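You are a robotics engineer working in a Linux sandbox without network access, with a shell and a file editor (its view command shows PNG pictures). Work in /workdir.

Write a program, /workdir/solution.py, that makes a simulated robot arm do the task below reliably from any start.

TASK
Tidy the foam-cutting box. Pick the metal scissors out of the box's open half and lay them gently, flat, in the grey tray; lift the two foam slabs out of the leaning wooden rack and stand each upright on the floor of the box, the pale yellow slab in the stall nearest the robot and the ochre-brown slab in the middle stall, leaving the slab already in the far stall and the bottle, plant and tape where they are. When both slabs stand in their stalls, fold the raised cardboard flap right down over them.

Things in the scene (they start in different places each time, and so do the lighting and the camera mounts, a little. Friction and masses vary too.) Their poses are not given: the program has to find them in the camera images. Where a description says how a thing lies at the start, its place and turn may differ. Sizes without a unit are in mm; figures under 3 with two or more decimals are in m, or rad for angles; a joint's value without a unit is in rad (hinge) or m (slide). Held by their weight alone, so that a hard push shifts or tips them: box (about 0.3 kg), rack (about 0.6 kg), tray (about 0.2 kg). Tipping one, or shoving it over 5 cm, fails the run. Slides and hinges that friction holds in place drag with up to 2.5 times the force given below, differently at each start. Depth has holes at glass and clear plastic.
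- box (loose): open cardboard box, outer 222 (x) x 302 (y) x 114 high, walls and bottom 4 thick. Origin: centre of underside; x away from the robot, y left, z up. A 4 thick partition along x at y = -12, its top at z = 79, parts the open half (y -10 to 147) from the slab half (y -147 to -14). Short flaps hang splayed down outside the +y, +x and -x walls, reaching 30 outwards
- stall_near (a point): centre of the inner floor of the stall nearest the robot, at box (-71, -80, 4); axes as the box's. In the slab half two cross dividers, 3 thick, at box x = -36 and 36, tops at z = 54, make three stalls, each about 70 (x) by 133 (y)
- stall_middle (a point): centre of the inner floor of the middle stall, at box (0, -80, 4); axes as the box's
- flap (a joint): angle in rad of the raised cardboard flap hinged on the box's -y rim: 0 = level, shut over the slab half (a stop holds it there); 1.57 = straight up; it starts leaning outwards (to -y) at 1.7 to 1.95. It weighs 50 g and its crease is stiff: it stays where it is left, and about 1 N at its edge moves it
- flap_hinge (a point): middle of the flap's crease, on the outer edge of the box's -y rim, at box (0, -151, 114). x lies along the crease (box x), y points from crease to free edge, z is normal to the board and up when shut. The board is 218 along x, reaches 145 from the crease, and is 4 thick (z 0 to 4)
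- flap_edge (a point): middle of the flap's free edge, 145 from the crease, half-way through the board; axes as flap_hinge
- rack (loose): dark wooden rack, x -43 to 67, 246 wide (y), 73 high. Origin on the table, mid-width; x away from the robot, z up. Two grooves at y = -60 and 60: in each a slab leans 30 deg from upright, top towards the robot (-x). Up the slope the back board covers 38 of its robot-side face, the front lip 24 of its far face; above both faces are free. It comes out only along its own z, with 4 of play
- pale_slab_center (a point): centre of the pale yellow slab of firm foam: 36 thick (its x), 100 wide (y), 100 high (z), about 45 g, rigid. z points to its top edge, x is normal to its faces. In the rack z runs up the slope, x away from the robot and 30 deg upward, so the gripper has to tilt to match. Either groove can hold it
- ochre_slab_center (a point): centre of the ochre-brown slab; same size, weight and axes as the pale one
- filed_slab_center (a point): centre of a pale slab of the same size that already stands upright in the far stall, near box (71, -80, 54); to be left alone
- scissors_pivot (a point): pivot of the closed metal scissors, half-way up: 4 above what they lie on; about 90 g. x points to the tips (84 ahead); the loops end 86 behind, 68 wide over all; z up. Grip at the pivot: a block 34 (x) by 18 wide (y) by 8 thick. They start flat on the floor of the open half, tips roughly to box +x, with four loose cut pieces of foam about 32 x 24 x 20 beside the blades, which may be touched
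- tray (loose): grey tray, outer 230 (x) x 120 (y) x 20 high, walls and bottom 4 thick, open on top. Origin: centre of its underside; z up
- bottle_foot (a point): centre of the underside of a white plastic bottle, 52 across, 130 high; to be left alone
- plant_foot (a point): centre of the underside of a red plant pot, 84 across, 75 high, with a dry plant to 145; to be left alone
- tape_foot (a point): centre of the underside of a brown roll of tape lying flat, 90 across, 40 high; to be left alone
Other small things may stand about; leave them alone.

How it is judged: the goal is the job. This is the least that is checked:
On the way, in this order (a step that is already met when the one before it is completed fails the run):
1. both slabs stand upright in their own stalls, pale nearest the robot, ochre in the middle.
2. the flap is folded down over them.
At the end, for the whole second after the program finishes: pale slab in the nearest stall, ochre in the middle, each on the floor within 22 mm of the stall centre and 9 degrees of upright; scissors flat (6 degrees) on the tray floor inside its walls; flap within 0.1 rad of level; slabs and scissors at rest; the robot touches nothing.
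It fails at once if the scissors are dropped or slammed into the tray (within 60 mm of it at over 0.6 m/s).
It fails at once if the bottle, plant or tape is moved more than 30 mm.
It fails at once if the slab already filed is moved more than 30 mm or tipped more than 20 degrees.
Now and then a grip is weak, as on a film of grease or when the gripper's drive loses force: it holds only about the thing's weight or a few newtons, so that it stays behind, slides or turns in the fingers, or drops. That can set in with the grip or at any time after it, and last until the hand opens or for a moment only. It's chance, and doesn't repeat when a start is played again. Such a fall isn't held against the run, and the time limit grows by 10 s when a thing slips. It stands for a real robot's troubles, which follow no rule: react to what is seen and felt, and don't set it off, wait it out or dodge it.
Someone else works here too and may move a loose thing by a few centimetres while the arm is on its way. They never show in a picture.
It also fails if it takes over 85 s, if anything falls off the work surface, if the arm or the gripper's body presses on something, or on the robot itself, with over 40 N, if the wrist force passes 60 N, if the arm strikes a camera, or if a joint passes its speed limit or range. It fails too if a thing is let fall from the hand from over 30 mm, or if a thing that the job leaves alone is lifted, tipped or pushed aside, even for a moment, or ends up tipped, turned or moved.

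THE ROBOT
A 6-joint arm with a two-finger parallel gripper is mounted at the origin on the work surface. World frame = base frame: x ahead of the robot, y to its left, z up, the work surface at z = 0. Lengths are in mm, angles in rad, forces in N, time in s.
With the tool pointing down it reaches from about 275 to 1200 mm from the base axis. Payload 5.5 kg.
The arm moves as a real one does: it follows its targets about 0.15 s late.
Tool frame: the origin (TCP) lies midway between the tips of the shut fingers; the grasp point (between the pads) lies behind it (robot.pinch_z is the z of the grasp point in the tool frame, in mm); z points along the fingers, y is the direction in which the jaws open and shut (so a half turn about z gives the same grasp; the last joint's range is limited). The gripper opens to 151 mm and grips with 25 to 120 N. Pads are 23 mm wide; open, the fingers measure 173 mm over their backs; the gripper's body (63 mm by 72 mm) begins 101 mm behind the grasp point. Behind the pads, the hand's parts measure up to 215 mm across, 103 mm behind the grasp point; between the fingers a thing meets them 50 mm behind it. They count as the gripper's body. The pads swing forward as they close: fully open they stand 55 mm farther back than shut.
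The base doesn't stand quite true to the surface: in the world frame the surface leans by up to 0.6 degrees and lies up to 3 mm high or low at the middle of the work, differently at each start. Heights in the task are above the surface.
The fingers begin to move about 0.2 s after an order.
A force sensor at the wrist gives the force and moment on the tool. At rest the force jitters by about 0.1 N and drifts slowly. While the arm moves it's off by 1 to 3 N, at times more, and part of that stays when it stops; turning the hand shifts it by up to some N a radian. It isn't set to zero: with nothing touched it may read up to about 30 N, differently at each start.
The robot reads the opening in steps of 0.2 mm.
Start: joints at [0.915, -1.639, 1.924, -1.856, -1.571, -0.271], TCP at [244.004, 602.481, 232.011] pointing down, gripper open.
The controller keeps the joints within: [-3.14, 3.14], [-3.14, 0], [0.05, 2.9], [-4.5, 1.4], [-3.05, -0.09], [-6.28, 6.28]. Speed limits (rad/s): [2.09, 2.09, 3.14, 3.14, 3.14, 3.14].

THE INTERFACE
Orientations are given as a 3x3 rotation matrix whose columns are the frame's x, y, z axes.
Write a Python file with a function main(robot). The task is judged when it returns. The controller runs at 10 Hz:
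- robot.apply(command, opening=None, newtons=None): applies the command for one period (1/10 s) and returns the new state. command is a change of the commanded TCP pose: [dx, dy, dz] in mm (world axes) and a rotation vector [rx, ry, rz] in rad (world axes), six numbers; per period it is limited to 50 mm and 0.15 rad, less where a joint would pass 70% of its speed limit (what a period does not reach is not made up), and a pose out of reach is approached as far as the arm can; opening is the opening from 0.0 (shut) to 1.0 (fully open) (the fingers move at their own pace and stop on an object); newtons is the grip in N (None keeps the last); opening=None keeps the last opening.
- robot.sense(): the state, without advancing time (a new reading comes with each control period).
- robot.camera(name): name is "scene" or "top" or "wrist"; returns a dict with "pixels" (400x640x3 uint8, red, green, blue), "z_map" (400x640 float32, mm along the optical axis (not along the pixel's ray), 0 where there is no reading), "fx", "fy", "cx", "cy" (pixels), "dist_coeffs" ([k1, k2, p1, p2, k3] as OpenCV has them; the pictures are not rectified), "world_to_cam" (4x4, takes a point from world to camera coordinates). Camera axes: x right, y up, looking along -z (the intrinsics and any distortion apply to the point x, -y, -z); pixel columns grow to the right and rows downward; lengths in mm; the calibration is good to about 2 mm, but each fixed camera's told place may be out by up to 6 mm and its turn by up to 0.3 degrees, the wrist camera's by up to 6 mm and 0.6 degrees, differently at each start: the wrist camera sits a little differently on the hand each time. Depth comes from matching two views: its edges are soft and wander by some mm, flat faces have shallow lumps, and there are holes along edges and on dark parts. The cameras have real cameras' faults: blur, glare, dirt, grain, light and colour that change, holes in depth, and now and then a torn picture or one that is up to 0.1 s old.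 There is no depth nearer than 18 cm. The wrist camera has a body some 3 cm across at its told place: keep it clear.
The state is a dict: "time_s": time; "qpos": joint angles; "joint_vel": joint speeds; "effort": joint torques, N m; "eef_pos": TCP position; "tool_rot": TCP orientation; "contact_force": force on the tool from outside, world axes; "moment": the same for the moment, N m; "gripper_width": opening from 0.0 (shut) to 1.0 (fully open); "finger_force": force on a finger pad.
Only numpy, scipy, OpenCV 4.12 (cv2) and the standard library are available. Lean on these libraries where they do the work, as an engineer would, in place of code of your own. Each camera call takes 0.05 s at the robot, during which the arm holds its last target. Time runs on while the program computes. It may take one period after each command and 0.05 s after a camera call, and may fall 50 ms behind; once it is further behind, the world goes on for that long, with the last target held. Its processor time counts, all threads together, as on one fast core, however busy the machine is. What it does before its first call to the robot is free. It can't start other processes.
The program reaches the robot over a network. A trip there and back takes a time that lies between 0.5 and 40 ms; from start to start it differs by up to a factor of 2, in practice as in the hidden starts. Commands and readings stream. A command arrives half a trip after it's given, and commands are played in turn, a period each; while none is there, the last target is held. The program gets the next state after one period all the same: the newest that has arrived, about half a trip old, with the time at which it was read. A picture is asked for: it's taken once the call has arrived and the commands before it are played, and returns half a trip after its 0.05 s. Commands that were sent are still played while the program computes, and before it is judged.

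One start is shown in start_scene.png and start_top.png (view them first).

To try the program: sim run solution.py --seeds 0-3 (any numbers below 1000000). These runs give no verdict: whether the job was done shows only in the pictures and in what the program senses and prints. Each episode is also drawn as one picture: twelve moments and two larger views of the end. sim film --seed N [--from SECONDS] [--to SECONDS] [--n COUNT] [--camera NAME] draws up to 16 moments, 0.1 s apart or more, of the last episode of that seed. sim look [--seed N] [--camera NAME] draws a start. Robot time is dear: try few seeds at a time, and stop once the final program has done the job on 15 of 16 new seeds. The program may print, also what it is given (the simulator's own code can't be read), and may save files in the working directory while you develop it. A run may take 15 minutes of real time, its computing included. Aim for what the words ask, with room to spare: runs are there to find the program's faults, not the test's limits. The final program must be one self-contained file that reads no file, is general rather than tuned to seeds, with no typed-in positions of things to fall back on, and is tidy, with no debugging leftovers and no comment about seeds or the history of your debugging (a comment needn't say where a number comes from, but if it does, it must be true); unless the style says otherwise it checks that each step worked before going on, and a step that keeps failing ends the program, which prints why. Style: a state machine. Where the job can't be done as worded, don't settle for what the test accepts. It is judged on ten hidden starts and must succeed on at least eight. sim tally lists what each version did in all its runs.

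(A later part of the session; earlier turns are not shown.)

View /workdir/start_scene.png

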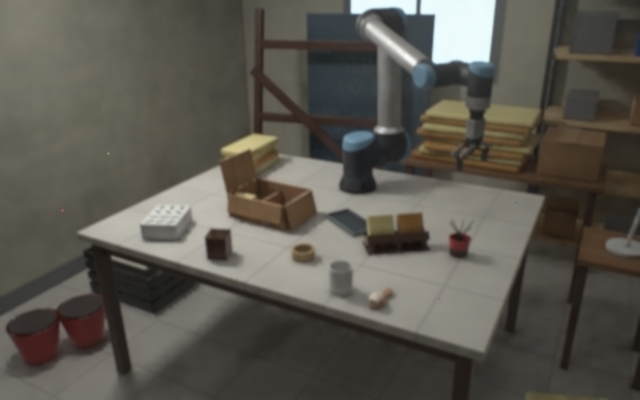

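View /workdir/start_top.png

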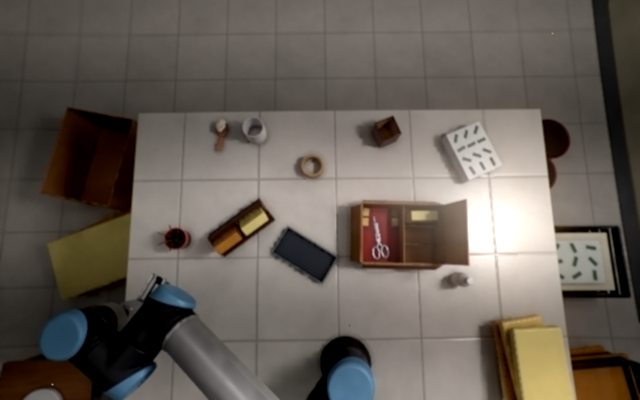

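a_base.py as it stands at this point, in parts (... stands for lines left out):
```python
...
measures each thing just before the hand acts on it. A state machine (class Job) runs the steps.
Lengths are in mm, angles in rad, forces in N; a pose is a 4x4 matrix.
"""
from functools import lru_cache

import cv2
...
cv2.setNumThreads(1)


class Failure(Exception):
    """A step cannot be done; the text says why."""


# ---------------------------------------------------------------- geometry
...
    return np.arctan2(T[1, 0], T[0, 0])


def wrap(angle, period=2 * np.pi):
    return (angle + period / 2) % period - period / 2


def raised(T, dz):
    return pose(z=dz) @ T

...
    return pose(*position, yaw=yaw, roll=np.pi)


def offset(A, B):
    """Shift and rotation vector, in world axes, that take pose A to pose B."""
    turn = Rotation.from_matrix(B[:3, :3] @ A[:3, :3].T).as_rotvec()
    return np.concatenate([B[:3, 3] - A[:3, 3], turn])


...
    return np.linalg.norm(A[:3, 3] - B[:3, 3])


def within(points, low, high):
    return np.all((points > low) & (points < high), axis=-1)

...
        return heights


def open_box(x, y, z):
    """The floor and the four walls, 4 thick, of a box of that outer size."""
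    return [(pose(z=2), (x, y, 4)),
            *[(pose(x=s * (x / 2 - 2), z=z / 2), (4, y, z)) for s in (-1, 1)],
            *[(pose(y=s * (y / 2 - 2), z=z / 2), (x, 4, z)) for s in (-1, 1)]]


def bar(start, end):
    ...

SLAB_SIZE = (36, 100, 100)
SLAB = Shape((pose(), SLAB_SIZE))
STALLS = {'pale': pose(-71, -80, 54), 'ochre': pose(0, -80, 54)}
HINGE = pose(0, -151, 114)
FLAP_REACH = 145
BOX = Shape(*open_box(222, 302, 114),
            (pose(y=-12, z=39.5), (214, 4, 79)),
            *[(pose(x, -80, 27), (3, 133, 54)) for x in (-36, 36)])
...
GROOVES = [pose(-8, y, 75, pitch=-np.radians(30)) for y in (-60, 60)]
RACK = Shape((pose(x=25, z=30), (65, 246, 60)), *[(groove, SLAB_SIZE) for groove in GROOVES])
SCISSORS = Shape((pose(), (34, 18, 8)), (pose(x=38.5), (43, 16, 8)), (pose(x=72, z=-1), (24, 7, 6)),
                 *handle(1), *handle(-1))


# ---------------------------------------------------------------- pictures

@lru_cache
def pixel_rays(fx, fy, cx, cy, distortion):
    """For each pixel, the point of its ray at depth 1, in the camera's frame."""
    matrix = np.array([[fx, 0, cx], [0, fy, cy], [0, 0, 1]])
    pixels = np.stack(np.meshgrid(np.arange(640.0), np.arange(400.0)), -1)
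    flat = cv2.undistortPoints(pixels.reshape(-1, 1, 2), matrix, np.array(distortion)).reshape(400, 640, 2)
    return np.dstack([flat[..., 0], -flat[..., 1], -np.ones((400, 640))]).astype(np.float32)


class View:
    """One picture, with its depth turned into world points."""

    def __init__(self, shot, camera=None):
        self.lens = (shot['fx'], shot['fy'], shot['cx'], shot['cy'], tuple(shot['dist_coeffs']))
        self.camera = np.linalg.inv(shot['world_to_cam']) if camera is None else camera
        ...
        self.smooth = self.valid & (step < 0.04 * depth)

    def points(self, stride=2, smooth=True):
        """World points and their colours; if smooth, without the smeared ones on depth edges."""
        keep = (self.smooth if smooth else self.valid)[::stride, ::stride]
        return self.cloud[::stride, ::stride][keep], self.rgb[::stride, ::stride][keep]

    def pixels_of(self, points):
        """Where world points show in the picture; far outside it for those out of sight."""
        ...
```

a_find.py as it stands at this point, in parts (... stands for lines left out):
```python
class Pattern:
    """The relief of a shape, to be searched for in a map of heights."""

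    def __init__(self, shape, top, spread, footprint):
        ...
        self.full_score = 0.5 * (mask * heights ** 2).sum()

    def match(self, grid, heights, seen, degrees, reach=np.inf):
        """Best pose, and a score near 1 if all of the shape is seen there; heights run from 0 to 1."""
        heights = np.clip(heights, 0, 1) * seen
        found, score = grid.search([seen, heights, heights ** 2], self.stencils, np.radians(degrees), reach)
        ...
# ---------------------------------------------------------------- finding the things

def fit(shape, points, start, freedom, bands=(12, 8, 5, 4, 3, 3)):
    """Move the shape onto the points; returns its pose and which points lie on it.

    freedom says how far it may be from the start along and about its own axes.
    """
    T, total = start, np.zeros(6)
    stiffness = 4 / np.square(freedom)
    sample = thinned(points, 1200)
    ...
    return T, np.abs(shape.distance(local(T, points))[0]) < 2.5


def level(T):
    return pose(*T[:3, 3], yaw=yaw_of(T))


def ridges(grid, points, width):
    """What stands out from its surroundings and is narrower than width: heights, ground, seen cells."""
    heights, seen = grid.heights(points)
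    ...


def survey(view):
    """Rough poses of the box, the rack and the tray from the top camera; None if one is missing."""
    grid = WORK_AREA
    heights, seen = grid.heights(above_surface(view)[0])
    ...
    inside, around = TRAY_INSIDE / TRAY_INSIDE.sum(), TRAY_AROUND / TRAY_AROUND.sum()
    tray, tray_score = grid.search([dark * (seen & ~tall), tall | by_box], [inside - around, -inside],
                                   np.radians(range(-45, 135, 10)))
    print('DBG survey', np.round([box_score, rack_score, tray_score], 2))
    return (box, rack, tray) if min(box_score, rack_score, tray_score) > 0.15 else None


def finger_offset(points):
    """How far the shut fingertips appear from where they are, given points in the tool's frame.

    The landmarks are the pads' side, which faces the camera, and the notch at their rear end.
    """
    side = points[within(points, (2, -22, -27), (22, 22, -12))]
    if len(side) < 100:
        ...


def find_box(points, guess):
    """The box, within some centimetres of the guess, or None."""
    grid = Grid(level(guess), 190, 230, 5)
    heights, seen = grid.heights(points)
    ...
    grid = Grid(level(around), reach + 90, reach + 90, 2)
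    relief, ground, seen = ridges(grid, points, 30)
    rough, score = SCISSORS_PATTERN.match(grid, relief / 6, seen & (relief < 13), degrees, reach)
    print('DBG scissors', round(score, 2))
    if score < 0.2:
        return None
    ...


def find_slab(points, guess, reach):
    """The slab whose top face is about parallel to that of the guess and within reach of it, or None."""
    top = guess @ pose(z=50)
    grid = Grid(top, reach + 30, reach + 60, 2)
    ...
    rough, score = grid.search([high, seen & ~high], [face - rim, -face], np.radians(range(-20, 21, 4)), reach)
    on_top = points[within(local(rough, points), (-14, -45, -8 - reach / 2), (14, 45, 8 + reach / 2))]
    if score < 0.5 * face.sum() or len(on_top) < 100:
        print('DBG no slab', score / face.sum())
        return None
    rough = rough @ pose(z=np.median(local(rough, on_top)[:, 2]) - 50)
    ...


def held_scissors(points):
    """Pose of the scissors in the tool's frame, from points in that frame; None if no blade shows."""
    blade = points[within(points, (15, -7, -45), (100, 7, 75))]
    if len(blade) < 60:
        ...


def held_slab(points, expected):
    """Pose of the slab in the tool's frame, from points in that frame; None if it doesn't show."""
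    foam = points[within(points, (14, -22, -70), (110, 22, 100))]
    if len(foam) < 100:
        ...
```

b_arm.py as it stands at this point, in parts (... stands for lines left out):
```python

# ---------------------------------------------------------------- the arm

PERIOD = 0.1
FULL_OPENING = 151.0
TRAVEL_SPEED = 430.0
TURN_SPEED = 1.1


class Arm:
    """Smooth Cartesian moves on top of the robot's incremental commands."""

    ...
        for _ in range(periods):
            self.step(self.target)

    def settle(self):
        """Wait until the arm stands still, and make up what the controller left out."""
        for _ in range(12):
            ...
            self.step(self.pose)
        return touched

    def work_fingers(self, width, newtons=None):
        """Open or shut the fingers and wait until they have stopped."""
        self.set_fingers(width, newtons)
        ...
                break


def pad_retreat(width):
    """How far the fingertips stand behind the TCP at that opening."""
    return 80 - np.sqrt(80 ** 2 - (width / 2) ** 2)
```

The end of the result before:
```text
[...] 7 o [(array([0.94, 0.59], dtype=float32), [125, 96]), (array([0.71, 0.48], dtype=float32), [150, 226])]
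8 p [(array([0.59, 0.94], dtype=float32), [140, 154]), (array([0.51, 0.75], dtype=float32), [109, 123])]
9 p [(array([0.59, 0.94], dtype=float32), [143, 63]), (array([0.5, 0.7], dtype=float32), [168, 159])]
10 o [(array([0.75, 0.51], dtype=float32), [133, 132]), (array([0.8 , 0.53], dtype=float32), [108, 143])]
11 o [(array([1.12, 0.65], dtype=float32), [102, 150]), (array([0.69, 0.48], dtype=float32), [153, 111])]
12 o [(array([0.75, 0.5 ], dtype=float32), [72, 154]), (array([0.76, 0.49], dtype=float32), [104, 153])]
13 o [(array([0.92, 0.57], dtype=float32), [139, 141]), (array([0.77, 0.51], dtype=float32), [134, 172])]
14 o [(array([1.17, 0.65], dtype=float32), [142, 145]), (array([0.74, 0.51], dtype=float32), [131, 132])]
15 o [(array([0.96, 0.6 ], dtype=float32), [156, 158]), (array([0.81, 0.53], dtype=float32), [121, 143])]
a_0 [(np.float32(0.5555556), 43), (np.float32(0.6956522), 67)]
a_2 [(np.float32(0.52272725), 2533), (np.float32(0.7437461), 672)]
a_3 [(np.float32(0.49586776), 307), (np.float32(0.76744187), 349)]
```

```bash
cd /workdir; python3 - <<'E'
s=open('a_base.py').read()
s=s.replace('''def open_box(x, y, z):
    """The floor and the four walls, 4 thick, of a box of that outer size."""
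    return [(pose(z=2), (x, y, 4)),
            *[(pose(x=s * (x / 2 - 2), z=z / 2), (4, y, z)) for s in (-1, 1)],
            *[(pose(y=s * (y / 2 - 2), z=z / 2), (x, 4, z)) for s in (-1, 1)]]
''','''def walls(x, y, height, thickness):
    """Four walls round an inner floor of x by y."""
    return [*[(pose(x=s * (x + thickness) / 2, z=height / 2), (thickness, y, height)) for s in (-1, 1)],
            *[(pose(y=s * (y + thickness) / 2, z=height / 2), (x, thickness, height)) for s in (-1, 1)]]
''')
a=s.index("BOX = Shape(");b=s.index("GROOVES =")
s=s[:a]+'''# The box's boards are modelled as sheets, so that a fit cannot settle on their hidden sides.
SHEET = 0.1
BOX = Shape((pose(z=4), (214, 294, SHEET)), *walls(214, 294, 114, SHEET),
            (pose(y=-12, z=39.5), (214, SHEET, 79)),
            *[(pose(x, -80, 27), (SHEET, 133, 54)) for x in (-36, 36)])
TRAY_WALLS = Shape(*walls(222, 112, 20, 4))
'''+s[b:]
s=s.replace("HINGE = pose","FILED_SLAB = pose(71, -80, 54)\nHINGE = pose")
s=s.replace('''                 *handle(1), *handle(-1))
''','''                 *handle(1), *handle(-1))
SCISSORS_ENDS = np.array([(84, 0, 0), (-86, 34, 0), (-86, -34, 0)])


def pad_retreat(width):
    """How far the fingertips stand behind the TCP at that opening: they swing on links of 80 mm."""
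    return 80 - np.sqrt(80 ** 2 - (width / 2) ** 2)


def hand_shape(width):
    """Pads, knuckles, links, body, wrist and camera in the tool's frame, at that opening."""
    tip, side = -pad_retreat(width), width / 2
    return Shape(*[(pose(0, s * (side + 5.5), tip - 22), (23, 11, 44)) for s in (-1, 1)],
                 *[(pose(0, s * (side + 13), tip - 56), (28, 22, 24)) for s in (-1, 1)],
                 (pose(z=(tip - 68 - 135) / 2), (46, width + 66, 67 + tip)),
                 (pose(z=-185), (76, 86, 130)), (pose(z=-330), (110, 110, 160)),
                 (pose(70, 10, -235), (80, 60, 70)))
''')
s=s.replace('''def offset(A, B):''','''def tilt(T):
    """Angle between a frame's z axis and the vertical, whichever way up it is."""
    return np.arccos(min(abs(T[2, 2]), 1))


def offset(A, B):''')
s=s.replace('''def within(points''','''def turn(A, B):
    return np.linalg.norm(offset(A, B)[3:])


def within(points''')
s=s.replace("    turn = Rotation.from_matrix(B","    rotation = Rotation.from_matrix(B").replace("A[:3, 3], turn])","A[:3, 3], rotation])")
s=s.replace('''def wrap(angle, period=2 * np.pi):
    return (angle + period / 2) % period - period / 2


''','')
s=s.replace('''        """World points and their colours; if smooth, without the smeared ones on depth edges."""
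        keep = (self.smooth if smooth else self.valid)[::stride, ::stride]
        return self.cloud[::stride, ::stride][keep], self.rgb[::stride, ::stride][keep]
''','''        """World points; if smooth, without the smeared ones on depth edges."""
        return self.cloud[::stride, ::stride][(self.smooth if smooth else self.valid)[::stride, ::stride]]
''')
open('a_base.py','w').write(s)
E
cat > a_find.py <<'E'
class Pattern:
    """The relief of a shape, to be searched for in a map of heights."""

    def __init__(self, shape, top, spread, footprint):
        reach = int(np.hypot(np.abs(footprint[:2]).max(), np.abs(footprint[2:]).max())) + 4
        heights = np.minimum(shape.relief(reach) / top, 1)
        heights = cv2.blur(cv2.dilate(heights, np.ones((spread, spread), np.uint8)), (spread, spread))
        mask = rectangle(reach, *footprint)
        self.stencils = [-mask * heights ** 2, 2 * mask * heights, -0.5 * mask]
        self.full_score = 0.5 * (mask * heights ** 2).sum()

    def match(self, grid, heights, seen, degrees, reach=np.inf):
        """Best pose, and a score near 1 if all of the shape is seen there; heights run from 0 to 1."""
        heights = np.clip(heights, 0, 1) * seen
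        found, score = grid.search([seen, heights, heights ** 2], self.stencils, np.radians(degrees), reach)
        return found, score / self.full_score


TALL = 120
BOX_PATTERN = Pattern(BOX, TALL, 13, (-115, 115, -155, 155))
RACK_PATTERN = Pattern(RACK, TALL, 7, (-75, 85, -145, 145))
TRAY_PATTERN = Pattern(TRAY_WALLS, 20, 5, (-122, 122, -67, 67))
SCISSORS_PATTERN = Pattern(SCISSORS, 2, 1, (-92, 92, -38, 38))
TRAY_INSIDE = rectangle(160, -115, 115, -60, 60)
TRAY_AROUND = rectangle(160, -135, 135, -80, 80) - TRAY_INSIDE
WORK_AREA = Grid(pose(x=650), 450, 700, 8)


# ---------------------------------------------------------------- the fixed cameras

def above_surface(view):
    """A fixed camera's points over the work area, their heights taken from the surface."""
    points = view.points(1, smooth=False)
    points = points[within(local(WORK_AREA.frame, points), (-450, -700, -40), (450, 700, 300))]
    design = np.column_stack([points[:, :2], np.ones(len(points))])
    plane = np.zeros(3)
    for band in (25, 12, 8):
        near = np.flatnonzero(np.abs(points[:, 2] - design @ plane) < band)[::10]
        plane = np.linalg.lstsq(design[near], points[near, 2], rcond=None)[0]
    points[:, 2] -= design @ plane
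    return points


def find_layout(view, points):
    """Rough poses of the box, the rack and the tray from the top camera; None if one is missing."""
    grid = WORK_AREA
    heights, seen = grid.heights(points)
    box, box_score = BOX_PATTERN.match(grid, heights / TALL, seen, range(-36, 37, 6))
    by_box = within(local(box, grid.places), (-145, -230, -1), (145, 185, 1))
    rack, rack_score = RACK_PATTERN.match(grid, heights / TALL, seen & ~by_box, range(-70, 71, 10))
    tall = cv2.dilate(np.uint8(heights > 35), np.ones((3, 3), np.uint8)) > 0
    grey = np.log(grid.drape(view, cv2.cvtColor(view.rgb, cv2.COLOR_RGB2GRAY)) + 8.0)
    dark = np.clip(cv2.morphologyEx(grey, cv2.MORPH_BLACKHAT, np.ones((23, 23), np.uint8)), 0, 1)
    inside, around = TRAY_INSIDE / TRAY_INSIDE.sum(), TRAY_AROUND / TRAY_AROUND.sum()
    tray, tray_score = grid.search([dark * (seen & ~tall), tall | by_box], [inside - around, -inside],
                                   np.radians(range(-45, 135, 10)))
    print('DBG survey', np.round([box_score, rack_score, tray_score], 2))
    return (box, rack, tray) if min(box_score, rack_score, tray_score) > 0.15 else None


def yellowness(view, slab):
    """A slab's hue, 0 for red and 1 for yellow, from its brighter unclipped pixels; NaN if too few."""
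    colours = np.float32(view.rgb[view.valid & within(local(slab, view.cloud), (-28, -42, 0), (28, 42, 62))])
    colours = colours[(colours[:, 0] < 250) & (colours[:, 0] > 1.15 * colours[:, 2] + 5)]
    if len(colours) < 15:
        return np.nan
    red, green, blue = colours[colours[:, 0] >= np.median(colours[:, 0])].T
    return np.median((green - blue) / (red - blue))


# ---------------------------------------------------------------- the wrist camera

def fit(shape, points, start, freedom, bands=(12, 8, 5, 4, 3, 3)):
    """Move the shape onto the points; returns its pose and which points lie on it.

    freedom says how far it may be from the start along and about its own axes;
    points further from the surface than each round's band are ignored.
    """
    T, total = start, np.zeros(6)
    stiffness = 4 / np.square(freedom)
    sample = thinned(points, 1200)
    for band in np.repeat(bands, 2):
        inner = local(T, sample)
        distance, normal = shape.distance(inner)
        weight = np.maximum(1 - (distance / band) ** 2, 0) ** 2
        slope = np.hstack([normal, np.cross(inner, normal)])
        change = np.linalg.solve(slope.T * weight @ slope + np.diag(stiffness),
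                                 slope.T @ (weight * distance) - stiffness * total)
        total += change
        T = T @ displaced(np.eye(4), change)
    return T, np.abs(shape.distance(local(T, points))[0]) < 2.5


def ridges(grid, points, width):
    """What stands out from its surroundings and is narrower than width: relief, ground, seen cells."""
    heights, seen = grid.heights(points)
    kernel = np.ones((int(width / grid.cell) | 1,) * 2, np.uint8)
    share = cv2.blur(np.float32(seen), (3, 3))
    mean = np.where(share > 0.3, cv2.blur(np.float32(heights), (3, 3)) / np.maximum(share, 0.1), 1e3)
    ground = cv2.dilate(cv2.erode(np.float32(mean), kernel), kernel)
    return np.where(seen, heights - ground, 0), ground, seen


def finger_offset(points):
    """How far the shut fingertips appear from where they are, given points in the tool's frame.

    The landmarks are the pads' side, which faces the camera, and the notch at their rear end.
    """
    side = points[within(points, (0, -22, -27), (22, 22, -12))]
    if len(side) < 100:
        return None
    x, y = np.median(side[:, 0]), np.percentile(side[:, 1], (3, 97)).mean()
    notch = points[within(points, (x - 18, y - 2, -48), (x - 4, y + 2, -24))]
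    if len(notch) < 15:
        return None
    return np.array([x - PAD_SIDE, y, np.median(notch[:, 2]) + PAD_NOTCH])


def find_box(points, guess):
    """The box, within some centimetres of the guess, or None."""
    grid = Grid(guess, 190, 230, 5)
    heights, seen = grid.heights(points)
    rough = BOX_PATTERN.match(grid, heights / TALL, seen, range(-16, 17, 4), 65)[0]
    points = thinned(points[within(local(guess, points), (-190, -230, -10), (190, 230, 110))], 5000)
    results = []
    for start in (guess, rough):
        near = within(local(start, points), (-120, -160, -10), (120, 160, 110))
        box = fit(BOX, points[near], start, (20, 20, 5, 0.003, 0.003, 0.2))[0]
        inner = local(box, points)
        distance, normal = BOX.distance(inner)
        on_walls = np.abs(normal[(distance < 2.8) & (inner[:, 2] > 12), :2]).sum(0)
        results.append((np.sqrt(on_walls.prod()), level(box)))
    support, box = max(results, key=lambda result: result[0])
    print('DBG box', [round(r[0]) for r in results], np.round(local(guess, box[:3, 3]), 1), round(np.degrees(yaw_of(box)), 1))
    return box if support > 150 else None


def flap_angle(points, box):
    """The flap's angle, from the points over or beyond its crease; None if it isn't seen."""
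    inner = local(box @ HINGE, points)
    radius = np.hypot(inner[:, 1], inner[:, 2])
    board = (np.abs(inner[:, 0]) < 100) & (inner[:, 2] > -3) & (radius > 30) & (radius < FLAP_REACH - 5)
    if board.sum() < 150:
        return None
    angle = np.median(np.arctan2(inner[board, 2], inner[board, 1]))
    sees_outer_face = angle < 1
    return angle - sees_outer_face * np.median(4 / radius[board])


def find_tray(points, guess):
    """The tray, from its rim, or None; the short wall at the guess's +x end must be in sight."""
    grid = Grid(guess, 200, 150, 3)
    relief, ground, seen = ridges(grid, points, 18)
    low = seen & (relief + ground < 35)
    tray = TRAY_PATTERN.match(grid, relief / 12, low, range(-24, 25, 2), 70)[0]
    places = local(tray, grid.places)[low & (relief > 8), :2]
    end = within(places, (108, -50), (118, 50)).sum()
    sides = [within(places * (1, s), (-105, 53), (105, 63)).sum() for s in (-1, 1)]
    floor = points[within(local(tray, points), (-100, -45, -8), (100, 45, 15)), 2]
    print('DBG tray', end, sides, np.round(local(guess, tray[:3, 3]), 1), round(np.degrees(yaw_of(tray)), 1))
    if end < 15 or max(sides) < 20 or len(floor) < 100:
        return None
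    return at_height(tray, np.percentile(floor, 40) - 4)


def find_scissors(points, around, reach, degrees):
    """Scissors within reach of a pose and turned from it by one of the angles, or None."""
    grid = Grid(level(around), reach + 90, reach + 90, 2)
    relief, ground, seen = ridges(grid, points, 26)
    best, best_count = None, 0
    for limit in (13, 60):  # lying flat, or else propped up on something
        rough, score = SCISSORS_PATTERN.match(grid, relief / 6, seen & (relief < limit), degrees, reach)
        places = local(rough, grid.places).reshape(-1, 3)
        outline = np.flatnonzero(within(places, (-90, -38, -1), (90, 38, 1)) & (seen & (relief > 3)).ravel())
        outline = outline[SCISSORS.distance(places[outline])[0] < 0]
        if len(outline) < 200:
            continue
        tops = np.float32(np.column_stack([places[outline, 0], (relief + ground).ravel()[outline]]))
        dx, dz, x, z = cv2.fitLine(tops, cv2.DIST_L1, 0, 0.01, 0.01).ravel()
        rough = rough @ pose(z=z - x * dz / dx - 4, pitch=-np.arctan(dz / dx))
        metal = points[within(local(rough, points), (-92, -40, -1), (90, 40, 12))]
        scissors, hits = fit(SCISSORS, metal, rough, (3, 3, 3, 0.1, 0.05, 0.05), bands=(5, 4, 3))
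        print('DBG scissors', limit, round(score, 2), len(outline), hits.mean().round(2), round(np.degrees(tilt(scissors)), 1))
        if score > 0.15 and hits.mean() > 0.6 and len(outline) > best_count:
            best, best_count = scissors, len(outline)
        if best is not None and score > 0.35:
            break
    return best


def top_up(slab):
    """The same slab, its z axis through its highest edge and its x axis away from the robot."""
    slab = max((slab @ pose(roll=k * np.pi / 2) for k in range(4)), key=lambda T: T[2, 2])
    return slab if slab[1, 1] > 0 else slab @ pose(yaw=np.pi)


def find_slab(points, guess, reach):
    """The slab whose top face is about parallel to that of the guess and within reach of it, or None."""
    grid = Grid(guess @ pose(z=50), reach + 30, reach + 60, 2)
    heights, seen = grid.heights(points)
    face = rectangle(76, -18, 18, -50, 50)
    rim = rectangle(76, -26, 26, -58, 58) - face
    band = 8 + reach / 2
    high = seen & (np.abs(heights) < band)
    rough, score = grid.search([high, seen & ~high], [face - rim, -face], np.radians(range(-20, 21, 4)), reach)
    on_top = points[within(local(rough, points), (-14, -45, -band), (14, 45, band))]
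    if score < 0.5 * face.sum() or len(on_top) < 100:
        print('DBG no slab', score / face.sum())
        return None
    rough = rough @ pose(z=np.median(local(rough, on_top)[:, 2]) - 50)
    upper = points[within(local(rough, points), (-24, -56, 25), (24, 56, 65))]
    slab, hits = fit(SLAB, upper, rough, (5, 5, 5, 0.2, 0.2, 0.1), bands=(8, 6, 4, 3))
    print('DBG slab', round(score / face.sum(), 2), hits.mean().round(2), np.round(offset(np.eye(4), np.linalg.inv(guess) @ slab) * [1, 1, 1, 57, 57, 57], 1))
    return slab if hits.mean() > 0.8 else None


def flat_patches(view):
    """The connected flat patches above the surface: (points, frame whose z faces the camera)."""
    cloud, free = view.cloud[::2, ::2], view.smooth[::2, ::2].copy()
    weight = np.float32(free)[..., None]
    soft = cv2.blur(cloud * weight, (3, 3)) / np.maximum(cv2.blur(weight, (3, 3)), 1e-3)[..., None]
    normals = np.cross(cv2.Sobel(soft, -1, 0, 1, ksize=5), cv2.Sobel(soft, -1, 1, 0, ksize=5))
    normals /= np.linalg.norm(normals, axis=2, keepdims=True) + 1e-9
    free &= (cloud[..., 2] > 12) & (cloud[..., 2] < 200)
    flatness = np.linalg.norm(cv2.blur(normals * free[..., None], (7, 7)), axis=2)
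    for _ in range(50):
        seed = np.unravel_index(np.argmax(flatness * free), free.shape)
        if flatness[seed] * free[seed] < 0.9:
            return
        centre, normal = soft[seed], normals[seed]
        for band in (4, 2.5, 2):
            on_plane = free & (np.abs((cloud - centre) @ normal) < band) & (normals @ normal > 0.7)
            on_plane[seed] = True
            labels = cv2.connectedComponents(np.uint8(on_plane))[1]
            patch = labels == labels[seed]
            if patch.sum() < 10:
                break
            centre = cloud[patch].mean(0)
            axes = np.linalg.eigh(np.cov(cloud[patch].T))[1]
            normal = axes[:, 0] * np.sign(axes[:, 0] @ normal)
        free &= ~patch
        if patch.sum() > 150:
            frame = pose(*centre)
            frame[:3, :3] = np.column_stack([axes[:, 2], np.cross(normal, axes[:, 2]), normal])
            yield cloud[patch], frame


def find_loose_slab(view, others):
    """A slab in any pose, other than the given ones, from a flat patch of a face's size; or None."""
    points = view.points()
    best, best_cover = None, 0
    for patch, frame in flat_patches(view):
        centre, sides, degrees = cv2.minAreaRect(np.float32(local(frame, patch)[:, :2]))
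        face = frame @ pose(*centre, yaw=np.radians(degrees) + (np.pi / 2 if sides[0] > sides[1] else 0))
        short, long = sorted(sides)
        if not 84 < long < 106:
            continue
        if 24 < short < 41:
            slab = face @ pose(z=-50)
        elif short > 55:
            slab = face @ pose(z=-18, pitch=-np.pi / 2)
        else:
            continue
        near = points[within(local(slab, points), (-24, -56, -56), (24, 56, 56)) & (points[:, 2] > 12)]
        slab, hits = fit(SLAB, near, slab, (5, 10, 10, 0.1, 0.1, 0.1), bands=(6, 4, 3))
        lowest = slab[2, 3] - np.abs(slab[2, :3]) @ SLAB_SIZE / 2
        print('DBG patch', np.round(sides), np.round(slab[:3, 3]), hits.mean().round(2), round(lowest))
        known = any(gap(slab, other) < 30 for other in others)
        if not known and lowest > -10 and hits.mean() > 0.7 and hits.sum() > best_cover:
            best, best_cover = top_up(slab), hits.sum()
    return best


def held_scissors(points):
    """Pose of the scissors in the tool's frame, from points in that frame; None if no blade shows."""
    blade = points[within(points, (14, -7, -50), (100, 7, 75))]
    if len(blade) < 40:
        return None
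    dx, dz, x, z = cv2.fitLine(np.float32(blade[:, ::2]), cv2.DIST_HUBER, 1, 0.01, 0.01).ravel()
    line = pose(x, 0, z, pitch=-np.arctan(dz / dx)) @ pose(roll=np.pi)
    along = local(line, blade)
    tip_shows = dz / dx > -0.25
    pivot = np.percentile(along[:, 0], 99) - 83 if tip_shows else local(line, (0, 0, -4))[0]
    return fit(SCISSORS, blade, line @ pose(pivot, 0, -3.5), (2, 0.01, 3, 0.001, 0.1, 0.001), (4, 3))[0]


def held_slab(points, expected):
    """Pose of the slab in the tool's frame, from points in that frame; None if it doesn't show."""
    foam = points[within(points, (14, -19, -70), (90, 19, 50))]
    if len(foam) < 100:
        return None
    fits = [fit(SLAB, foam, expected @ pose(roll=roll), (0.5, 20, 20, 0.5, 0.002, 0.002), (25, 12, 6, 3))
            for roll in (0, -0.5, 0.5)]
    slab, hits = max(fits, key=lambda result: result[1].sum())
    slab = min((slab @ pose(roll=k * np.pi / 2) for k in range(4)), key=lambda T: turn(T, expected))
    print('DBG held', len(foam), hits.mean().round(2), np.round(offset(expected, slab) * [1, 1, 1, 57, 57, 57], 1))
    return slab if hits.mean() > 0.6 else None


# ---------------------------------------------------------------- choosing grasps

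def hindrance(points, tool, widths):
    """How many points the hand would meet at that pose and on its way in; infinite if out of reach."""
    radii = np.linalg.norm(carry(tool, [(0, 0, 0), (0, 0, -400)])[:, :2], axis=1)
    if tool[2, 2] > -0.45 or radii.min() < 270 or radii.max() > 1100:
        return np.inf
    inner = local(tool, points)
    inner = inner[within(inner, (-60, -105, -450), (115, 105, 5))]
    met = np.zeros(len(inner), bool)
    for width, back in [(widths[1], 0), (widths[0], 0), (widths[0], 25), (widths[0], 50)]:
        met |= hand_shape(width).distance(inner + (0, 0, back))[0] < 0
    return met.sum()


def clearest(points, options, widths):
    """Of (tool pose, cost) options, the cheapest that leaves the hand room; None if none does."""
    for tool, _ in sorted(options, key=lambda option: option[1]):
        met = hindrance(points, tool, widths)
        if met < 12:
            return tool
        print('DBG hindered', met)
    return None


def scissors_grasp(points, scissors):
    """Jaws across the pivot, the camera over the blades, the fingertips just clear of the ground."""
    grasps = [(scissors @ pose(x, 0, -2.5 + 11.5 * abs(np.sin(lean)), pitch=lean) @ pose(roll=np.pi),
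               abs(x) + 40 * abs(lean)) for x in (0, -7, 7, 14) for lean in (0, -0.25, 0.25, -0.5, 0.5)]
    raised_points = points[local(scissors, points)[:, 2] > 8]
    return clearest(raised_points, grasps, (SCISSORS_OPENING, 18))


def slab_grasp(points, slab):
    """Jaws across the slab's thickness, from its top edge: (tool pose, opening), or None."""
    for opening in (60, 48):
        grasps = [(slab @ pose(0, y, lift) @ SLAB_GRASP, abs(y) + lift) for y in (0, -15, 15) for lift in (0, 10)]
        tool = clearest(points, grasps, (opening, 40))
        if tool is not None:
            return tool, opening
    return None


def edge_grasp(points, slab, hand):
    """Jaws across a fallen slab's width, slanting in over an edge if there is room; or None."""
    lying = (slab if slab[2, 0] > 0 else slab @ pose(yaw=np.pi)) @ pose(pitch=np.pi / 2)
    grasps = []
    for edge in range(4):
        for slant, inset in ((np.pi / 4, 26), (np.pi / 6, 26), (0, 0), (0, 26), (np.pi / 12, 26)):
            for heading in (0, np.pi):
                pinch = lying @ pose(yaw=edge * np.pi / 2) @ pose(inset, 0, 7, pitch=slant)
                tool = pinch @ hand_down((0, 0, -PINCH_DEPTH - pad_retreat(100)), heading)
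                grasps.append((tool, turn(hand, tool) + 10 * (slant < 0.5) - 4 * slant))
    return clearest(points, grasps, (EDGE_OPENING, 106))
E
python3 - <<'E'
s=open('/workdir/a_base.py').read()
s=s.replace('''def raised(T''','''def level(T):
    return pose(*T[:3, 3], yaw=yaw_of(T))


def raised(T''')
s=s.replace('''

class Failure''','''
PERIOD = 0.1
TRAVEL_SPEED = 430.0
TURN_SPEED = 1.1
CARRY_HEIGHT = 220      # a held slab clears the box and the rack
SEARCH_HEIGHT = 300     # the fingertips clear the raised flap

FULL_OPENING = 151.0
PINCH_DEPTH = 18        # from the fingertips back to the middle of the pads
PAD_SIDE = 11           # from the tool's axis to the pads' side
PAD_NOTCH = 36.6        # from the shut fingertips back to the notch between the pads
SCISSORS_OPENING = 38
EDGE_OPENING = 122
SCISSORS_GRIP = 40
SLAB_GRIP = 28


class Failure''')
s=s.replace('STALLS = {','SLAB_GRASP = hand_down((0, 0, 16), np.pi / 2)\nSTALLS = {')
open('/workdir/a_base.py','w').write(s)
s=open('/workdir/b_arm.py').read()
s=s.replace('''PERIOD = 0.1
FULL_OPENING = 151.0
TRAVEL_SPEED = 430.0
TURN_SPEED = 1.1


''','')
s=s[:s.index('\n\ndef pad_retreat')]
a=s.index('    def settle');b=s.index('    def path')
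s=s[:a]+'''    def rest(self):
        for _ in range(12):
            self.hold(1)
            if np.abs(self.state['joint_vel']).max() < 0.015:
                return

    def settle(self):
        """Wait until the arm stands still, and make up what the controller left out."""
        self.rest()
        if gap(self.pose, self.target) > 2.5 or turn(self.pose, self.target) > 0.012:
            self.hold(2)
            print('DBG resync', offset(self.pose, self.target))
            goal, self.target = self.target, self.pose
            self.move(goal, speed=150)
            self.rest()

'''+s[b:]
a=s.index('    def feel');b=s.index('    def work_fingers')
s=s[:a]+'''    def feel(self, *goals, speed, newtons):
        """Follow the goals; stops, and returns True, if something resists with that force."""
        free = self.force

        def resisted():
            return np.linalg.norm(self.force - free) > newtons

        touched = self.move(*goals, speed=speed, until=resisted)
        for _ in range(2):
            if not touched:
                self.hold(1)
                touched = resisted()
        if touched:
            self.step(self.pose)
        return touched

    def cross(self, goal, height, until=None):
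        """Go to the goal, by way of that height unless it is close by."""
        way = []
        if np.linalg.norm(offset(self.target, goal)[:2]) > 70 or turn(self.target, goal) > 0.6:
            way = [at_height(T, height) for T in (self.target, goal) if T[2, 3] < height - 10]
        return self.move(*way, goal, until=until)

    def back_off(self, distance, speed=200):
        self.move(self.target @ pose(z=-distance), speed=speed)

'''+s[b:]
open('/workdir/b_arm.py','w').write(s)
E
cat > c_job.py <<'E'


# ---------------------------------------------------------------- the job

class Job:
    """The state machine. Each state is a method that acts, checks, and returns the next state."""

    MAX_VISITS = 5

    def __init__(self, robot):
        self.robot, self.arm = robot, Arm(robot)
        self.mount = np.linalg.inv(self.arm.pose) @ np.linalg.inv(robot.camera('wrist')['world_to_cam'])
        self.view = None            # the latest wrist picture
        self.in_hand = None         # its points in the tool's frame
        self.overview = None        # the top camera's points
        self.surroundings = np.empty((0, 3))    # the wrist camera's points round a fallen thing
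        self.box = self.rack = self.tray = self.scissors = None
        self.slabs, self.grooves = {}, {}
        self.grasp = self.opening = self.held = self.flap = None
        self.item = 'scissors'
        self.todo = ['scissors', 'pale', 'ochre']
        self.trouble = 'none'

    def run(self):
        visits = Counter()
        state = self.survey
        while state:
            visits[state, self.item] += 1
            if visits[state, self.item] > self.MAX_VISITS:
                raise Failure(f'{state.__name__} ({self.item}) keeps failing; last trouble: {self.trouble}')
            print(f"{self.arm.state['time_s']:5.1f} s  {state.__name__} ({self.item})")
            state = state()

    def because(self, trouble, state):
        self.trouble = trouble
        print(f'         {trouble}')
        return state

    def next_item(self):
        self.item = self.todo[0] if self.todo else 'flap'
        self.surroundings = np.empty((0, 3))
        return {'scissors': self.check_scissors, 'flap': self.fold_flap}.get(self.item, self.find_slab)

    def look(self, stride=2):
        """Stand still and take a wrist picture; returns the world points beyond the fingertips."""
        self.arm.settle()
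        tool = self.arm.pose
        self.view = View(self.robot.camera('wrist'), tool @ self.mount)
        points = self.view.points(stride)
        self.in_hand = local(tool, points)
        return points[self.in_hand[:, 2] > 4]

    def measure(self, finder, stride=2):
        """What the finder makes of a wrist picture; a second picture is tried if the first fails."""
        found = finder(self.look(stride))
        return finder(self.look(stride)) if found is None else found

    def obstacles(self):
        """World points of what stands round the hand."""
        points = self.view.points()
        return np.vstack([points[local(self.arm.pose, points)[:, 2] > 4], self.surroundings])

    def search(self, centre, finder):
        """Look down at and around the place where something fell, until the finder has it."""
        self.arm.set_fingers(FULL_OPENING)
        heading = np.arctan2(centre[1], centre[0])
        for ahead in (60, 220, -100):
            spot = carry(pose(*centre[:2], yaw=heading), (ahead, 0, SEARCH_HEIGHT))
            spot[:2] *= max(1, 330 / np.linalg.norm(spot[:2]))
            self.arm.cross(hand_down(spot, heading), SEARCH_HEIGHT)
            found = finder(self.look(1))
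            if found is not None:
                far = self.overview[:, 2] > 60
                far &= np.linalg.norm(self.overview[:, :2] - found[:2, 3], axis=1) > 130
                self.surroundings = np.empty((0, 3))
                self.surroundings = np.vstack([self.obstacles(), self.overview[far]])
                return found
        raise Failure(f'{self.item}: lost from the hand and not found again')

    def empty(self, width):
        """A test for the fingers having closed past the width of what they held."""
        return lambda: self.arm.width < width

    # ------------------------------------------------------------ getting ready

    def survey(self):
        self.arm.set_fingers(0, SCISSORS_GRIP)
        top, side = View(self.robot.camera('top')), View(self.robot.camera('scene'))
        self.overview = above_surface(top)
        layout = find_layout(top, self.overview)
        if layout is None:
            return self.because('the box, the rack or the tray is not seen', self.survey)
        self.box, self.rack, self.tray = layout
        lead = np.nansum([yellowness(view, self.rack @ GROOVES[0]) - yellowness(view, self.rack @ GROOVES[1])
                          for view in (top, side)])
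        print('DBG lead', lead)
        if abs(lead) < 0.08:
            return self.because('the slabs cannot be told apart', self.survey)
        self.grooves = dict(zip(('pale', 'ochre'), GROOVES if lead > 0 else GROOVES[::-1]))
        self.slabs = {name: self.rack @ groove for name, groove in self.grooves.items()}
        return self.calibrate

    def calibrate(self):
        self.arm.move(self.box @ hand_down((15, 65, CARRY_HEIGHT), 0))
        self.look(1)
        error = finger_offset(self.in_hand)
        if error is None:
            return self.because('the wrist camera does not see the fingertips', self.calibrate)
        print('DBG off', error)
        self.mount = pose(*-error) @ self.mount
        return self.find_box

    def find_box(self):
        self.arm.set_fingers(70)
        box = self.measure(lambda points: find_box(points, self.box))
        if box is None:
            return self.because('the box is not seen', self.find_box)
        self.box = box
        self.scissors = box @ pose(0, 68, 8)
        return self.find_scissors

    # ------------------------------------------------------------ the scissors

    def find_scissors(self):
        self.arm.set_fingers(70)
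        guess = level(self.scissors)
        self.arm.cross(guess @ hand_down((15, 0, 130), 0), CARRY_HEIGHT)
        found = self.measure(lambda points: find_scissors(points, guess, 60, range(-40, 41, 4)), 1)
        if found is None:
            return self.because('the scissors are not where they were', self.search_scissors)
        self.scissors = found
        self.grasp = scissors_grasp(self.obstacles(), found)
        if self.grasp is None:
            return self.because('there is no room to grip the scissors', self.find_scissors)
        return self.grip_scissors

    def search_scissors(self):
        def anywhere(points):
            return find_scissors(points, self.arm.pose @ pose(-60, 0, SEARCH_HEIGHT), 170, range(0, 360, 6))

        self.scissors = self.search(self.scissors[:3, 3], anywhere)
        return self.check_scissors if self.scissors_in_tray() else self.find_scissors

    def grip_scissors(self):
        arm = self.arm
        arm.set_fingers(SCISSORS_OPENING)
        blocked = arm.feel(self.grasp @ pose(z=-115), self.grasp @ pose(z=-30), self.grasp @ pose(z=-3),
                           speed=(220, 220, 90), newtons=10)
        if blocked:
            arm.back_off(60)
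            return self.because('the hand met something on its way to the scissors', self.find_scissors)
        arm.rest()
        if arm.feel(self.grasp, speed=15, newtons=3):
            arm.back_off(3)
        arm.work_fingers(0, SCISSORS_GRIP)
        print('DBG width', arm.width, arm.state['finger_force'])
        if not 9 < arm.width < 22:
            arm.work_fingers(SCISSORS_OPENING)
            arm.back_off(60)
            return self.because('the fingers did not close on the pivot', self.find_scissors)
        return self.lift_scissors

    def lose_scissors(self):
        """Note where the scissors left the hand, and go on to find them."""
        hand = self.arm.pose
        stayed = np.linalg.norm(offset(hand, self.scissors)[:2]) < 40
        self.arm.cross(at_height(self.arm.target, max(self.arm.target[2, 3], 130)), 0)
        if not stayed:
            self.scissors = at_height(level(hand), 8)
        return self.because('the scissors slipped out', self.find_scissors if stayed else self.search_scissors)

    def lift_scissors(self):
        arm = self.arm
        self.tray = min((self.tray, self.tray @ pose(yaw=np.pi)),
                        key=lambda tray: turn(arm.target, tray @ pose(roll=np.pi)))
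        hover = self.tray @ hand_down((70, 0, 170), 0)
        way = [arm.target @ pose(z=-40), at_height(arm.target @ pose(z=-100), 200), hover]
        if arm.move(*way, speed=(120, 250, 350), until=self.empty(6)):
            return self.lose_scissors()
        return self.find_tray

    def find_tray(self):
        """Measure the tray from high up and again from close by, in case it has been moved."""
        arm = self.arm
        for height in (170, 85):
            if arm.move(self.tray @ hand_down((65, 0, height), 0), speed=250, until=self.empty(6)):
                return self.lose_scissors()
            tray = self.measure(lambda points: find_tray(points, self.tray))
            if tray is None:
                self.tray = self.tray @ pose(x=25)
                return self.because("the tray's end is not seen", self.find_tray)
            self.tray = tray
        return self.lay_scissors

    def lay_scissors(self):
        arm = self.arm
        held = held_scissors(self.in_hand[carry(arm.pose, self.in_hand)[:, 2] > self.tray[2, 3] + 24])
        if arm.width < 6:
            return self.lose_scissors()
        if held is None:
            return self.because('the scissors are not seen in the hand', self.find_tray)
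        # If they have turned in the fingers, the hand makes up part of it and the tray's floor the rest.
        droop = np.arctan2(held[2, 0], held[0, 0])
        lean = np.clip(-droop, -0.4, 0.4)
        print('DBG held', arm.width, held[:3, 3].round(1), np.degrees(droop).round(1))
        goal = self.tray @ pose(z=8, pitch=lean) @ pose(roll=np.pi) @ pose(*-held[:3, 3])
        pad_corners = carry(goal, [(s * PAD_SIDE, 0, 0) for s in (-1, 1)])
        goal = raised(goal, max(0, self.tray[2, 3] + 4 - pad_corners[:, 2].min()))
        turned = abs(droop) > 0.1
        way = [raised(goal, 40 + 60 * abs(np.sin(droop))), raised(goal, 15), raised(goal, 2)]
        if arm.move(*way, speed=(150, 50, 30) if turned else (150, 120, 70), until=self.empty(6)):
            return self.lose_scissors()
        arm.rest()
        t = arm.feel(raised(goal, -4), speed=5, newtons=2)
        print('DBG touch', t, arm.pose[2,3]-goal[2,3])
        arm.work_fingers(SCISSORS_OPENING)
        arm.back_off(30)
        return self.check_scissors

    def scissors_in_tray(self):
        ends = local(self.tray, carry(self.scissors, SCISSORS_ENDS))
        print('DBG ends', ends.round(1).tolist())
        return within(ends, (-113, -58, 3), (113, 58, 13)).all() and tilt(self.scissors) < np.radians(4)

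    def check_scissors(self):
        self.arm.set_fingers(70)
        self.arm.cross(self.tray @ hand_down((45, 0, 170), 0), CARRY_HEIGHT)
        degrees = [*range(-24, 25, 4), *range(156, 205, 4)]
        found = self.measure(lambda points: find_scissors(points, self.tray, 70, degrees), 1)
        if found is None:
            self.scissors = self.tray
            return self.because('the scissors are not seen in the tray', self.search_scissors)
        tray = find_tray(self.obstacles(), self.tray)
        self.scissors, self.tray = found, self.tray if tray is None else tray
        if not self.scissors_in_tray():
            return self.because('the scissors do not lie flat in the tray', self.find_scissors)
        self.todo.remove('scissors')
        return self.next_item()

    # ------------------------------------------------------------ the slabs

    def find_slab(self):
        """Measure the slab from afar and again from close by, in case it has been moved."""
        arm, slab = self.arm, self.slabs[self.item]
        arm.set_fingers(66)
        for distance in (135, 75):
            spot = slab @ hand_down((0, 0, distance), np.pi / 2)
            arm.cross(spot, CARRY_HEIGHT - 20) if distance > 100 else arm.move(spot, speed=250)
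            slab = self.measure(lambda points: find_slab(points, slab, 55 if self.item in self.grooves else 30))
            if slab is None:
                return self.because('the slab is not where it was', self.search_slab)
            self.slabs[self.item] = slab
        if self.item in self.grooves:
            self.rack = level(slab @ np.linalg.inv(self.grooves[self.item]))
            self.slabs.update({name: self.rack @ groove for name, groove in self.grooves.items()})
        choice = slab_grasp(self.obstacles(), slab)
        if choice is None:
            return self.because('there is no room to grip the slab', self.find_slab)
        self.grasp, self.opening = choice
        return self.grip_slab

    def grip_slab(self):
        arm = self.arm
        arm.set_fingers(self.opening)
        if arm.feel(self.grasp @ pose(z=-45), self.grasp, speed=(80, 110), newtons=8):
            arm.back_off(60)
            return self.because('the hand met something on its way to the slab', self.find_slab)
        arm.work_fingers(0, SLAB_GRIP)
        print('DBG width', arm.width, arm.state['finger_force'])
        if not 31 < arm.width < 40:
            arm.work_fingers(self.opening)
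            arm.back_off(60)
            return self.because('the fingers did not close on the slab', self.find_slab)
        self.held = np.linalg.inv(self.grasp) @ self.slabs[self.item]
        return self.carry_slab

    def lose_slab(self):
        """Note where the slab left the hand, and go on to find it."""
        hand = self.arm.pose
        stayed = gap(hand, self.grasp) < 90
        self.arm.move(raised(self.arm.target, 30))
        if not stayed:
            self.grooves.pop(self.item, None)
            self.slabs[self.item] = at_height(level(hand), 18)
        return self.because('the slab slipped out', self.find_slab if stayed else self.search_slab)

    def stall(self):
        """Where the slab is to stand: a little off centre, to give the fingers room by the near wall."""
        return self.box @ STALLS[self.item] @ pose(x=6 if self.item == 'pale' else 2)

    def carry_slab(self):
        arm = self.arm
        clear = arm.target @ pose(z=-70)
        hover = at_height(self.stall() @ SLAB_GRASP, CARRY_HEIGHT)
        if arm.move(clear, at_height(clear, CARRY_HEIGHT + 20), hover, speed=(130, 300, 400), until=self.empty(25)):
            return self.lose_slab()
        self.grooves.pop(self.item, None)
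        return self.aim_slab

    def aim_slab(self):
        box = self.measure(lambda points: find_box(points, self.box))
        held = held_slab(self.in_hand, self.held)
        if self.arm.width < 25:
            return self.lose_slab()
        if box is None or held is None:
            return self.because('the box or the held slab is not seen', self.aim_slab)
        self.box, self.held = box, held
        if turn(held, np.linalg.inv(SLAB_GRASP)) > 0.3:
            return self.because('the slab has turned in the fingers', self.set_down_slab)
        return self.stand_slab

    def stand_slab(self):
        arm = self.arm
        goal = self.stall() @ np.linalg.inv(self.held)
        blocked = arm.feel(raised(goal, 125), raised(goal, 40), speed=(120, 160), newtons=8)
        if not blocked:
            self.look()
            held = held_slab(self.in_hand, self.held)
            goal = goal if held is None else self.stall() @ np.linalg.inv(held)
            blocked = arm.width > 25 and arm.feel(raised(goal, 12), raised(goal, 2), speed=(100, 50), newtons=6)
        if arm.width < 25:
            self.trouble = 'the slab slipped out over its stall'
        elif blocked and gap(arm.pose, goal) > 20:
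            arm.move(at_height(arm.target, CARRY_HEIGHT), speed=200)
            return self.because('the slab met something on its way into the stall', self.aim_slab)
        elif not blocked:
            t = arm.feel(raised(goal, -6), speed=6, newtons=2)
            print('DBG touch', t, arm.pose[2,3]-goal[2,3])
        if arm.width > 25:
            arm.work_fingers(50)
        arm.move(at_height(arm.target, 170), speed=250)
        self.slabs[self.item] = self.box @ STALLS[self.item]
        return self.check_stalls

    def in_stall(self, name):
        shift = local(self.box @ STALLS[name], self.slabs[name][:3, 3])
        return np.linalg.norm(shift[:2]) < 17 and abs(shift[2]) < 5 and tilt(self.slabs[name]) < np.radians(5)

    def check_stalls(self):
        """Check this slab and any that was stood earlier, and measure the flap."""
        self.arm.set_fingers(80)
        self.arm.cross(self.box @ hand_down((-35, -70, 180), np.pi / 2), CARRY_HEIGHT)
        box = self.measure(lambda points: find_box(points, self.box))
        self.box = self.box if box is None else box
        points = self.obstacles()
        self.flap = flap_angle(points, self.box)
        if box is None or self.flap is None:
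            return self.because('the box or its flap is not seen', self.check_stalls)
        self.todo = [name for name in self.todo if name != self.item]
        for name in [name for name in STALLS if name not in self.todo]:
            slab = find_slab(points, self.box @ STALLS[name], 30)
            if slab is not None:
                self.slabs[name] = slab
            if slab is None or not self.in_stall(name):
                self.item = name
                self.todo.insert(0, name)
                return self.because(f'the {name} slab does not stand in its stall',
                                    self.search_slab if slab is None else self.find_slab)
        return self.next_item()

    def search_slab(self):
        others = [self.box @ FILED_SLAB] + [slab for name, slab in self.slabs.items() if name != self.item]
        slab = self.search(self.slabs[self.item][:3, 3], lambda _: find_loose_slab(self.view, others))
        self.slabs[self.item] = slab
        self.grooves.pop(self.item, None)
        print('DBG loose', slab.round(2))
        if gap(slab, self.tray) < 220 and 'scissors' not in self.todo:
            self.todo.append('scissors')
        if self.in_stall(self.item):
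            return self.check_stalls
        if slab_grasp(self.surroundings, slab) is not None:
            return self.find_slab
        return self.grip_fallen_slab

    def grip_fallen_slab(self):
        arm, slab = self.arm, self.slabs[self.item]
        self.grasp = edge_grasp(self.surroundings, slab, arm.target)
        if self.grasp is None:
            raise Failure(f'the {self.item} slab has fallen where the hand has no room to grip it')
        arm.set_fingers(EDGE_OPENING)
        arm.cross(self.grasp @ pose(z=-110), CARRY_HEIGHT + 30)
        arm.settle()
        blocked = arm.feel(self.grasp @ pose(z=-25), self.grasp, speed=(140, 60), newtons=7)
        if not blocked:
            arm.work_fingers(0, SLAB_GRIP)
        print('DBG width', arm.width, blocked)
        if blocked or not 93 < arm.width < 106:
            arm.work_fingers(EDGE_OPENING)
            arm.back_off(80)
            return self.because('the fallen slab was not gripped', self.search_slab)
        self.held = np.linalg.inv(self.grasp) @ slab
        return self.set_down_slab

    def free_spot(self):
        """A place on the surface, near the hand, with room round it."""
        grid = WORK_AREA
        heights, seen = grid.heights(self.overview)
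        free = (cv2.dilate(np.uint8(seen), np.ones((3, 3), np.uint8)) > 0) & (heights < 25)
        for thing, half in ((self.box, (145, 185)), (self.rack, (70, 125)), (self.tray, (115, 60))):
            free &= ~within(local(thing, grid.places)[..., :2], np.negative(half), half)
        room = cv2.distanceTransform(np.uint8(free), cv2.DIST_L2, 3) * grid.cell
        radius = np.linalg.norm(grid.places, axis=2)
        distance = np.linalg.norm(grid.places[..., :2] - self.arm.pose[:2, 3], axis=2)
        score = np.minimum(room, 120) - 0.1 * distance - 1e3 * ((radius < 380) | (radius > 850))
        x, y, _ = grid.places[np.unravel_index(np.argmax(score), grid.size)]
        return pose(x, y, (self.box[2, 3] + self.tray[2, 3]) / 2)

    def set_down_slab(self):
        """Put the held slab on a free spot, upright if the grasp allows and else flat, to grip it anew."""
        arm, spot = self.arm, self.free_spot()
        upper = max((self.held @ pose(roll=k * np.pi / 2) for k in range(4)), key=lambda T: -T[2, 2])
        upright = -upper[2, 2] > 0.45
        if upright:
            held, rest = upper, pose(z=50)
        else:
            held, rest = upper if upper[2, 0] < 0 else upper @ pose(yaw=np.pi), pose(z=18, pitch=-np.pi / 2)
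        goals = [spot @ pose(yaw=yaw) @ rest @ np.linalg.inv(held) for yaw in np.radians(range(0, 360, 20))]
        width = arm.width
        goal = clearest(self.overview[self.overview[:, 2] > 25], [(T, turn(arm.target, T)) for T in goals],
                        (width + 24, width))
        if goal is None:
            raise Failure(f'there is no room to set the {self.item} slab down')
        way = [at_height(arm.target, CARRY_HEIGHT + 10), at_height(goal, CARRY_HEIGHT + 10), raised(goal, 40)]
        if arm.move(*way, raised(goal, 6), speed=(220, 300, 300, 100), until=self.empty(width - 10)):
            self.slabs[self.item] = arm.pose
            return self.because('the slab slipped out', self.search_slab)
        arm.settle()
        t = arm.feel(raised(goal, -8), speed=8, newtons=2)
        print('DBG touch', t, arm.pose[2,3]-goal[2,3], upright, goal.round(2))
        self.slabs[self.item] = top_up(arm.pose @ held)
        self.surroundings = np.empty((0, 3))
        arm.work_fingers(width + 24)
        arm.back_off(80, speed=250)
        return self.find_slab if upright else self.search_slab

    # ------------------------------------------------------------ the flap

    def flap_push(self, angle):
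        """Where the shut fingers stand when their front holds the flap at that angle.

        They push the free edge of a flap that leans out, then its outer face. The contact creeps
        towards the crease on the way down, so that friction holds the light box in place.
        """
        radius = np.interp(angle, (0, np.pi / 2), (105, 125))
        if angle > np.pi / 2:
            y, z = FLAP_REACH * np.cos(angle) - 4, min(radius, FLAP_REACH * np.sin(self.flap) - 13)
        else:
            y, z = carry(pose(roll=angle), (0, radius, 4))[1:]
        return self.box @ HINGE @ hand_down((0, y - PAD_SIDE, z), np.pi / 2)

    def fold_flap(self):
        arm = self.arm
        arm.set_fingers(0)
        start = self.flap_push(self.flap + 0.15)
        over = self.box[2, 3] + 114 + FLAP_REACH + 35
        arm.move(at_height(arm.target, over), at_height(start, over), start, speed=(300, 300, 150))
        arm.rest()
        arc = [self.flap_push(angle) for angle in np.linspace(min(self.flap, np.pi / 2), 0.04, 12)]
        if not arm.feel(*arc, speed=110, newtons=14):
            arm.rest()
            t = arm.feel(self.flap_push(-0.03), speed=7, newtons=5)
            print('DBG touch', t, local(self.box @ HINGE, arm.pose[:3, 3]))
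        arm.move(arm.target @ pose(-10, 0, -30), speed=150)
        return self.check_flap

    def check_flap(self):
        arm = self.arm
        arm.set_fingers(100)
        height = max(arm.target[2, 3] + 30, 200)
        arm.move(at_height(arm.target, height), at_height(self.box @ hand_down((0, 50, 0), np.pi / 2), height))
        box = self.measure(lambda points: find_box(points, self.box))
        self.box = self.box if box is None else box
        flap = flap_angle(self.obstacles(), self.box)
        print('DBG flap', flap)
        if flap is None:
            return self.because('the flap is not seen', self.check_flap)
        self.flap = flap
        return self.because(f'the flap stands at {flap:.2f} rad', self.fold_flap) if flap > 0.05 else None


def main(robot):
    try:
        Job(robot).run()
    except Failure as reason:
        print(f'Stopped: {reason}')
    else:
        print('Done: scissors in the tray, slabs in their stalls, flap shut.')
E
sed -i 's/^from functools/from collections import Counter\nfrom functools/' a_base.py
cat a_base.py a_find.py > lib.py
cat > t3.py <<'E'
from u import *
from lib import *
for i in range(16):
    v=View(load(f'top{i}')[0]);L=find_layout(v,above_surface(v));print(L[0][:2,3],L[2][:2,3])
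for s in (0,2,3):
  sh,st=load(f'a_{s}');print('==',s)
  v=View(sh[1][1]);box,rack,tray=find_layout(v,above_surface(v))
  n,c,S=sh[2]; mount=np.linalg.inv(tcp(S))@np.linalg.inv(c['world_to_cam'])
  off=finger_offset(View(c,mount).points(1));mount=pose(*-off)@mount
  def pts(k,stride=2):
    n,c,S=sh[k];v=View(c,tcp(S)@mount);p=v.points(stride);q=local(tcp(S),p);return v,p[q[:,2]>4],q
  box=find_box(pts(3)[1],box)
  for d in ((40,0,.1),(-30,30,-.1),(0,-45,0)):
    for k in (3,9,10,12,13):
      b=find_box(pts(k)[1],box@pose(d[0],d[1],0,d[2]));
      if b is None or gap(b,box)>6: print('BAD',k,d)
  sc=find_scissors(pts(4,1)[1],box@pose(0,68,8),60,range(-40,41,4));print(local(box,sc[:3,3]),scissors_grasp(pts(4)[1],sc)is not None)
  tray=find_tray(pts(5)[1],tray); print(held_scissors(pts(5)[2])[:3])
  sc=find_scissors(pts(6,1)[1],tray,70,range(0,360,6));print(local(tray,sc[:3,3]))
  sl=find_slab(pts(7)[1],rack@GROOVES[1],55);print(slab_grasp(pts(8)[1],sl)[1])
  held_slab(pts(9)[2],np.linalg.inv(SLAB_GRASP))
  for k in (7,10,13): print(find_loose_slab(pts(k)[0],[]) is not None)
E
python3 t3.py
```

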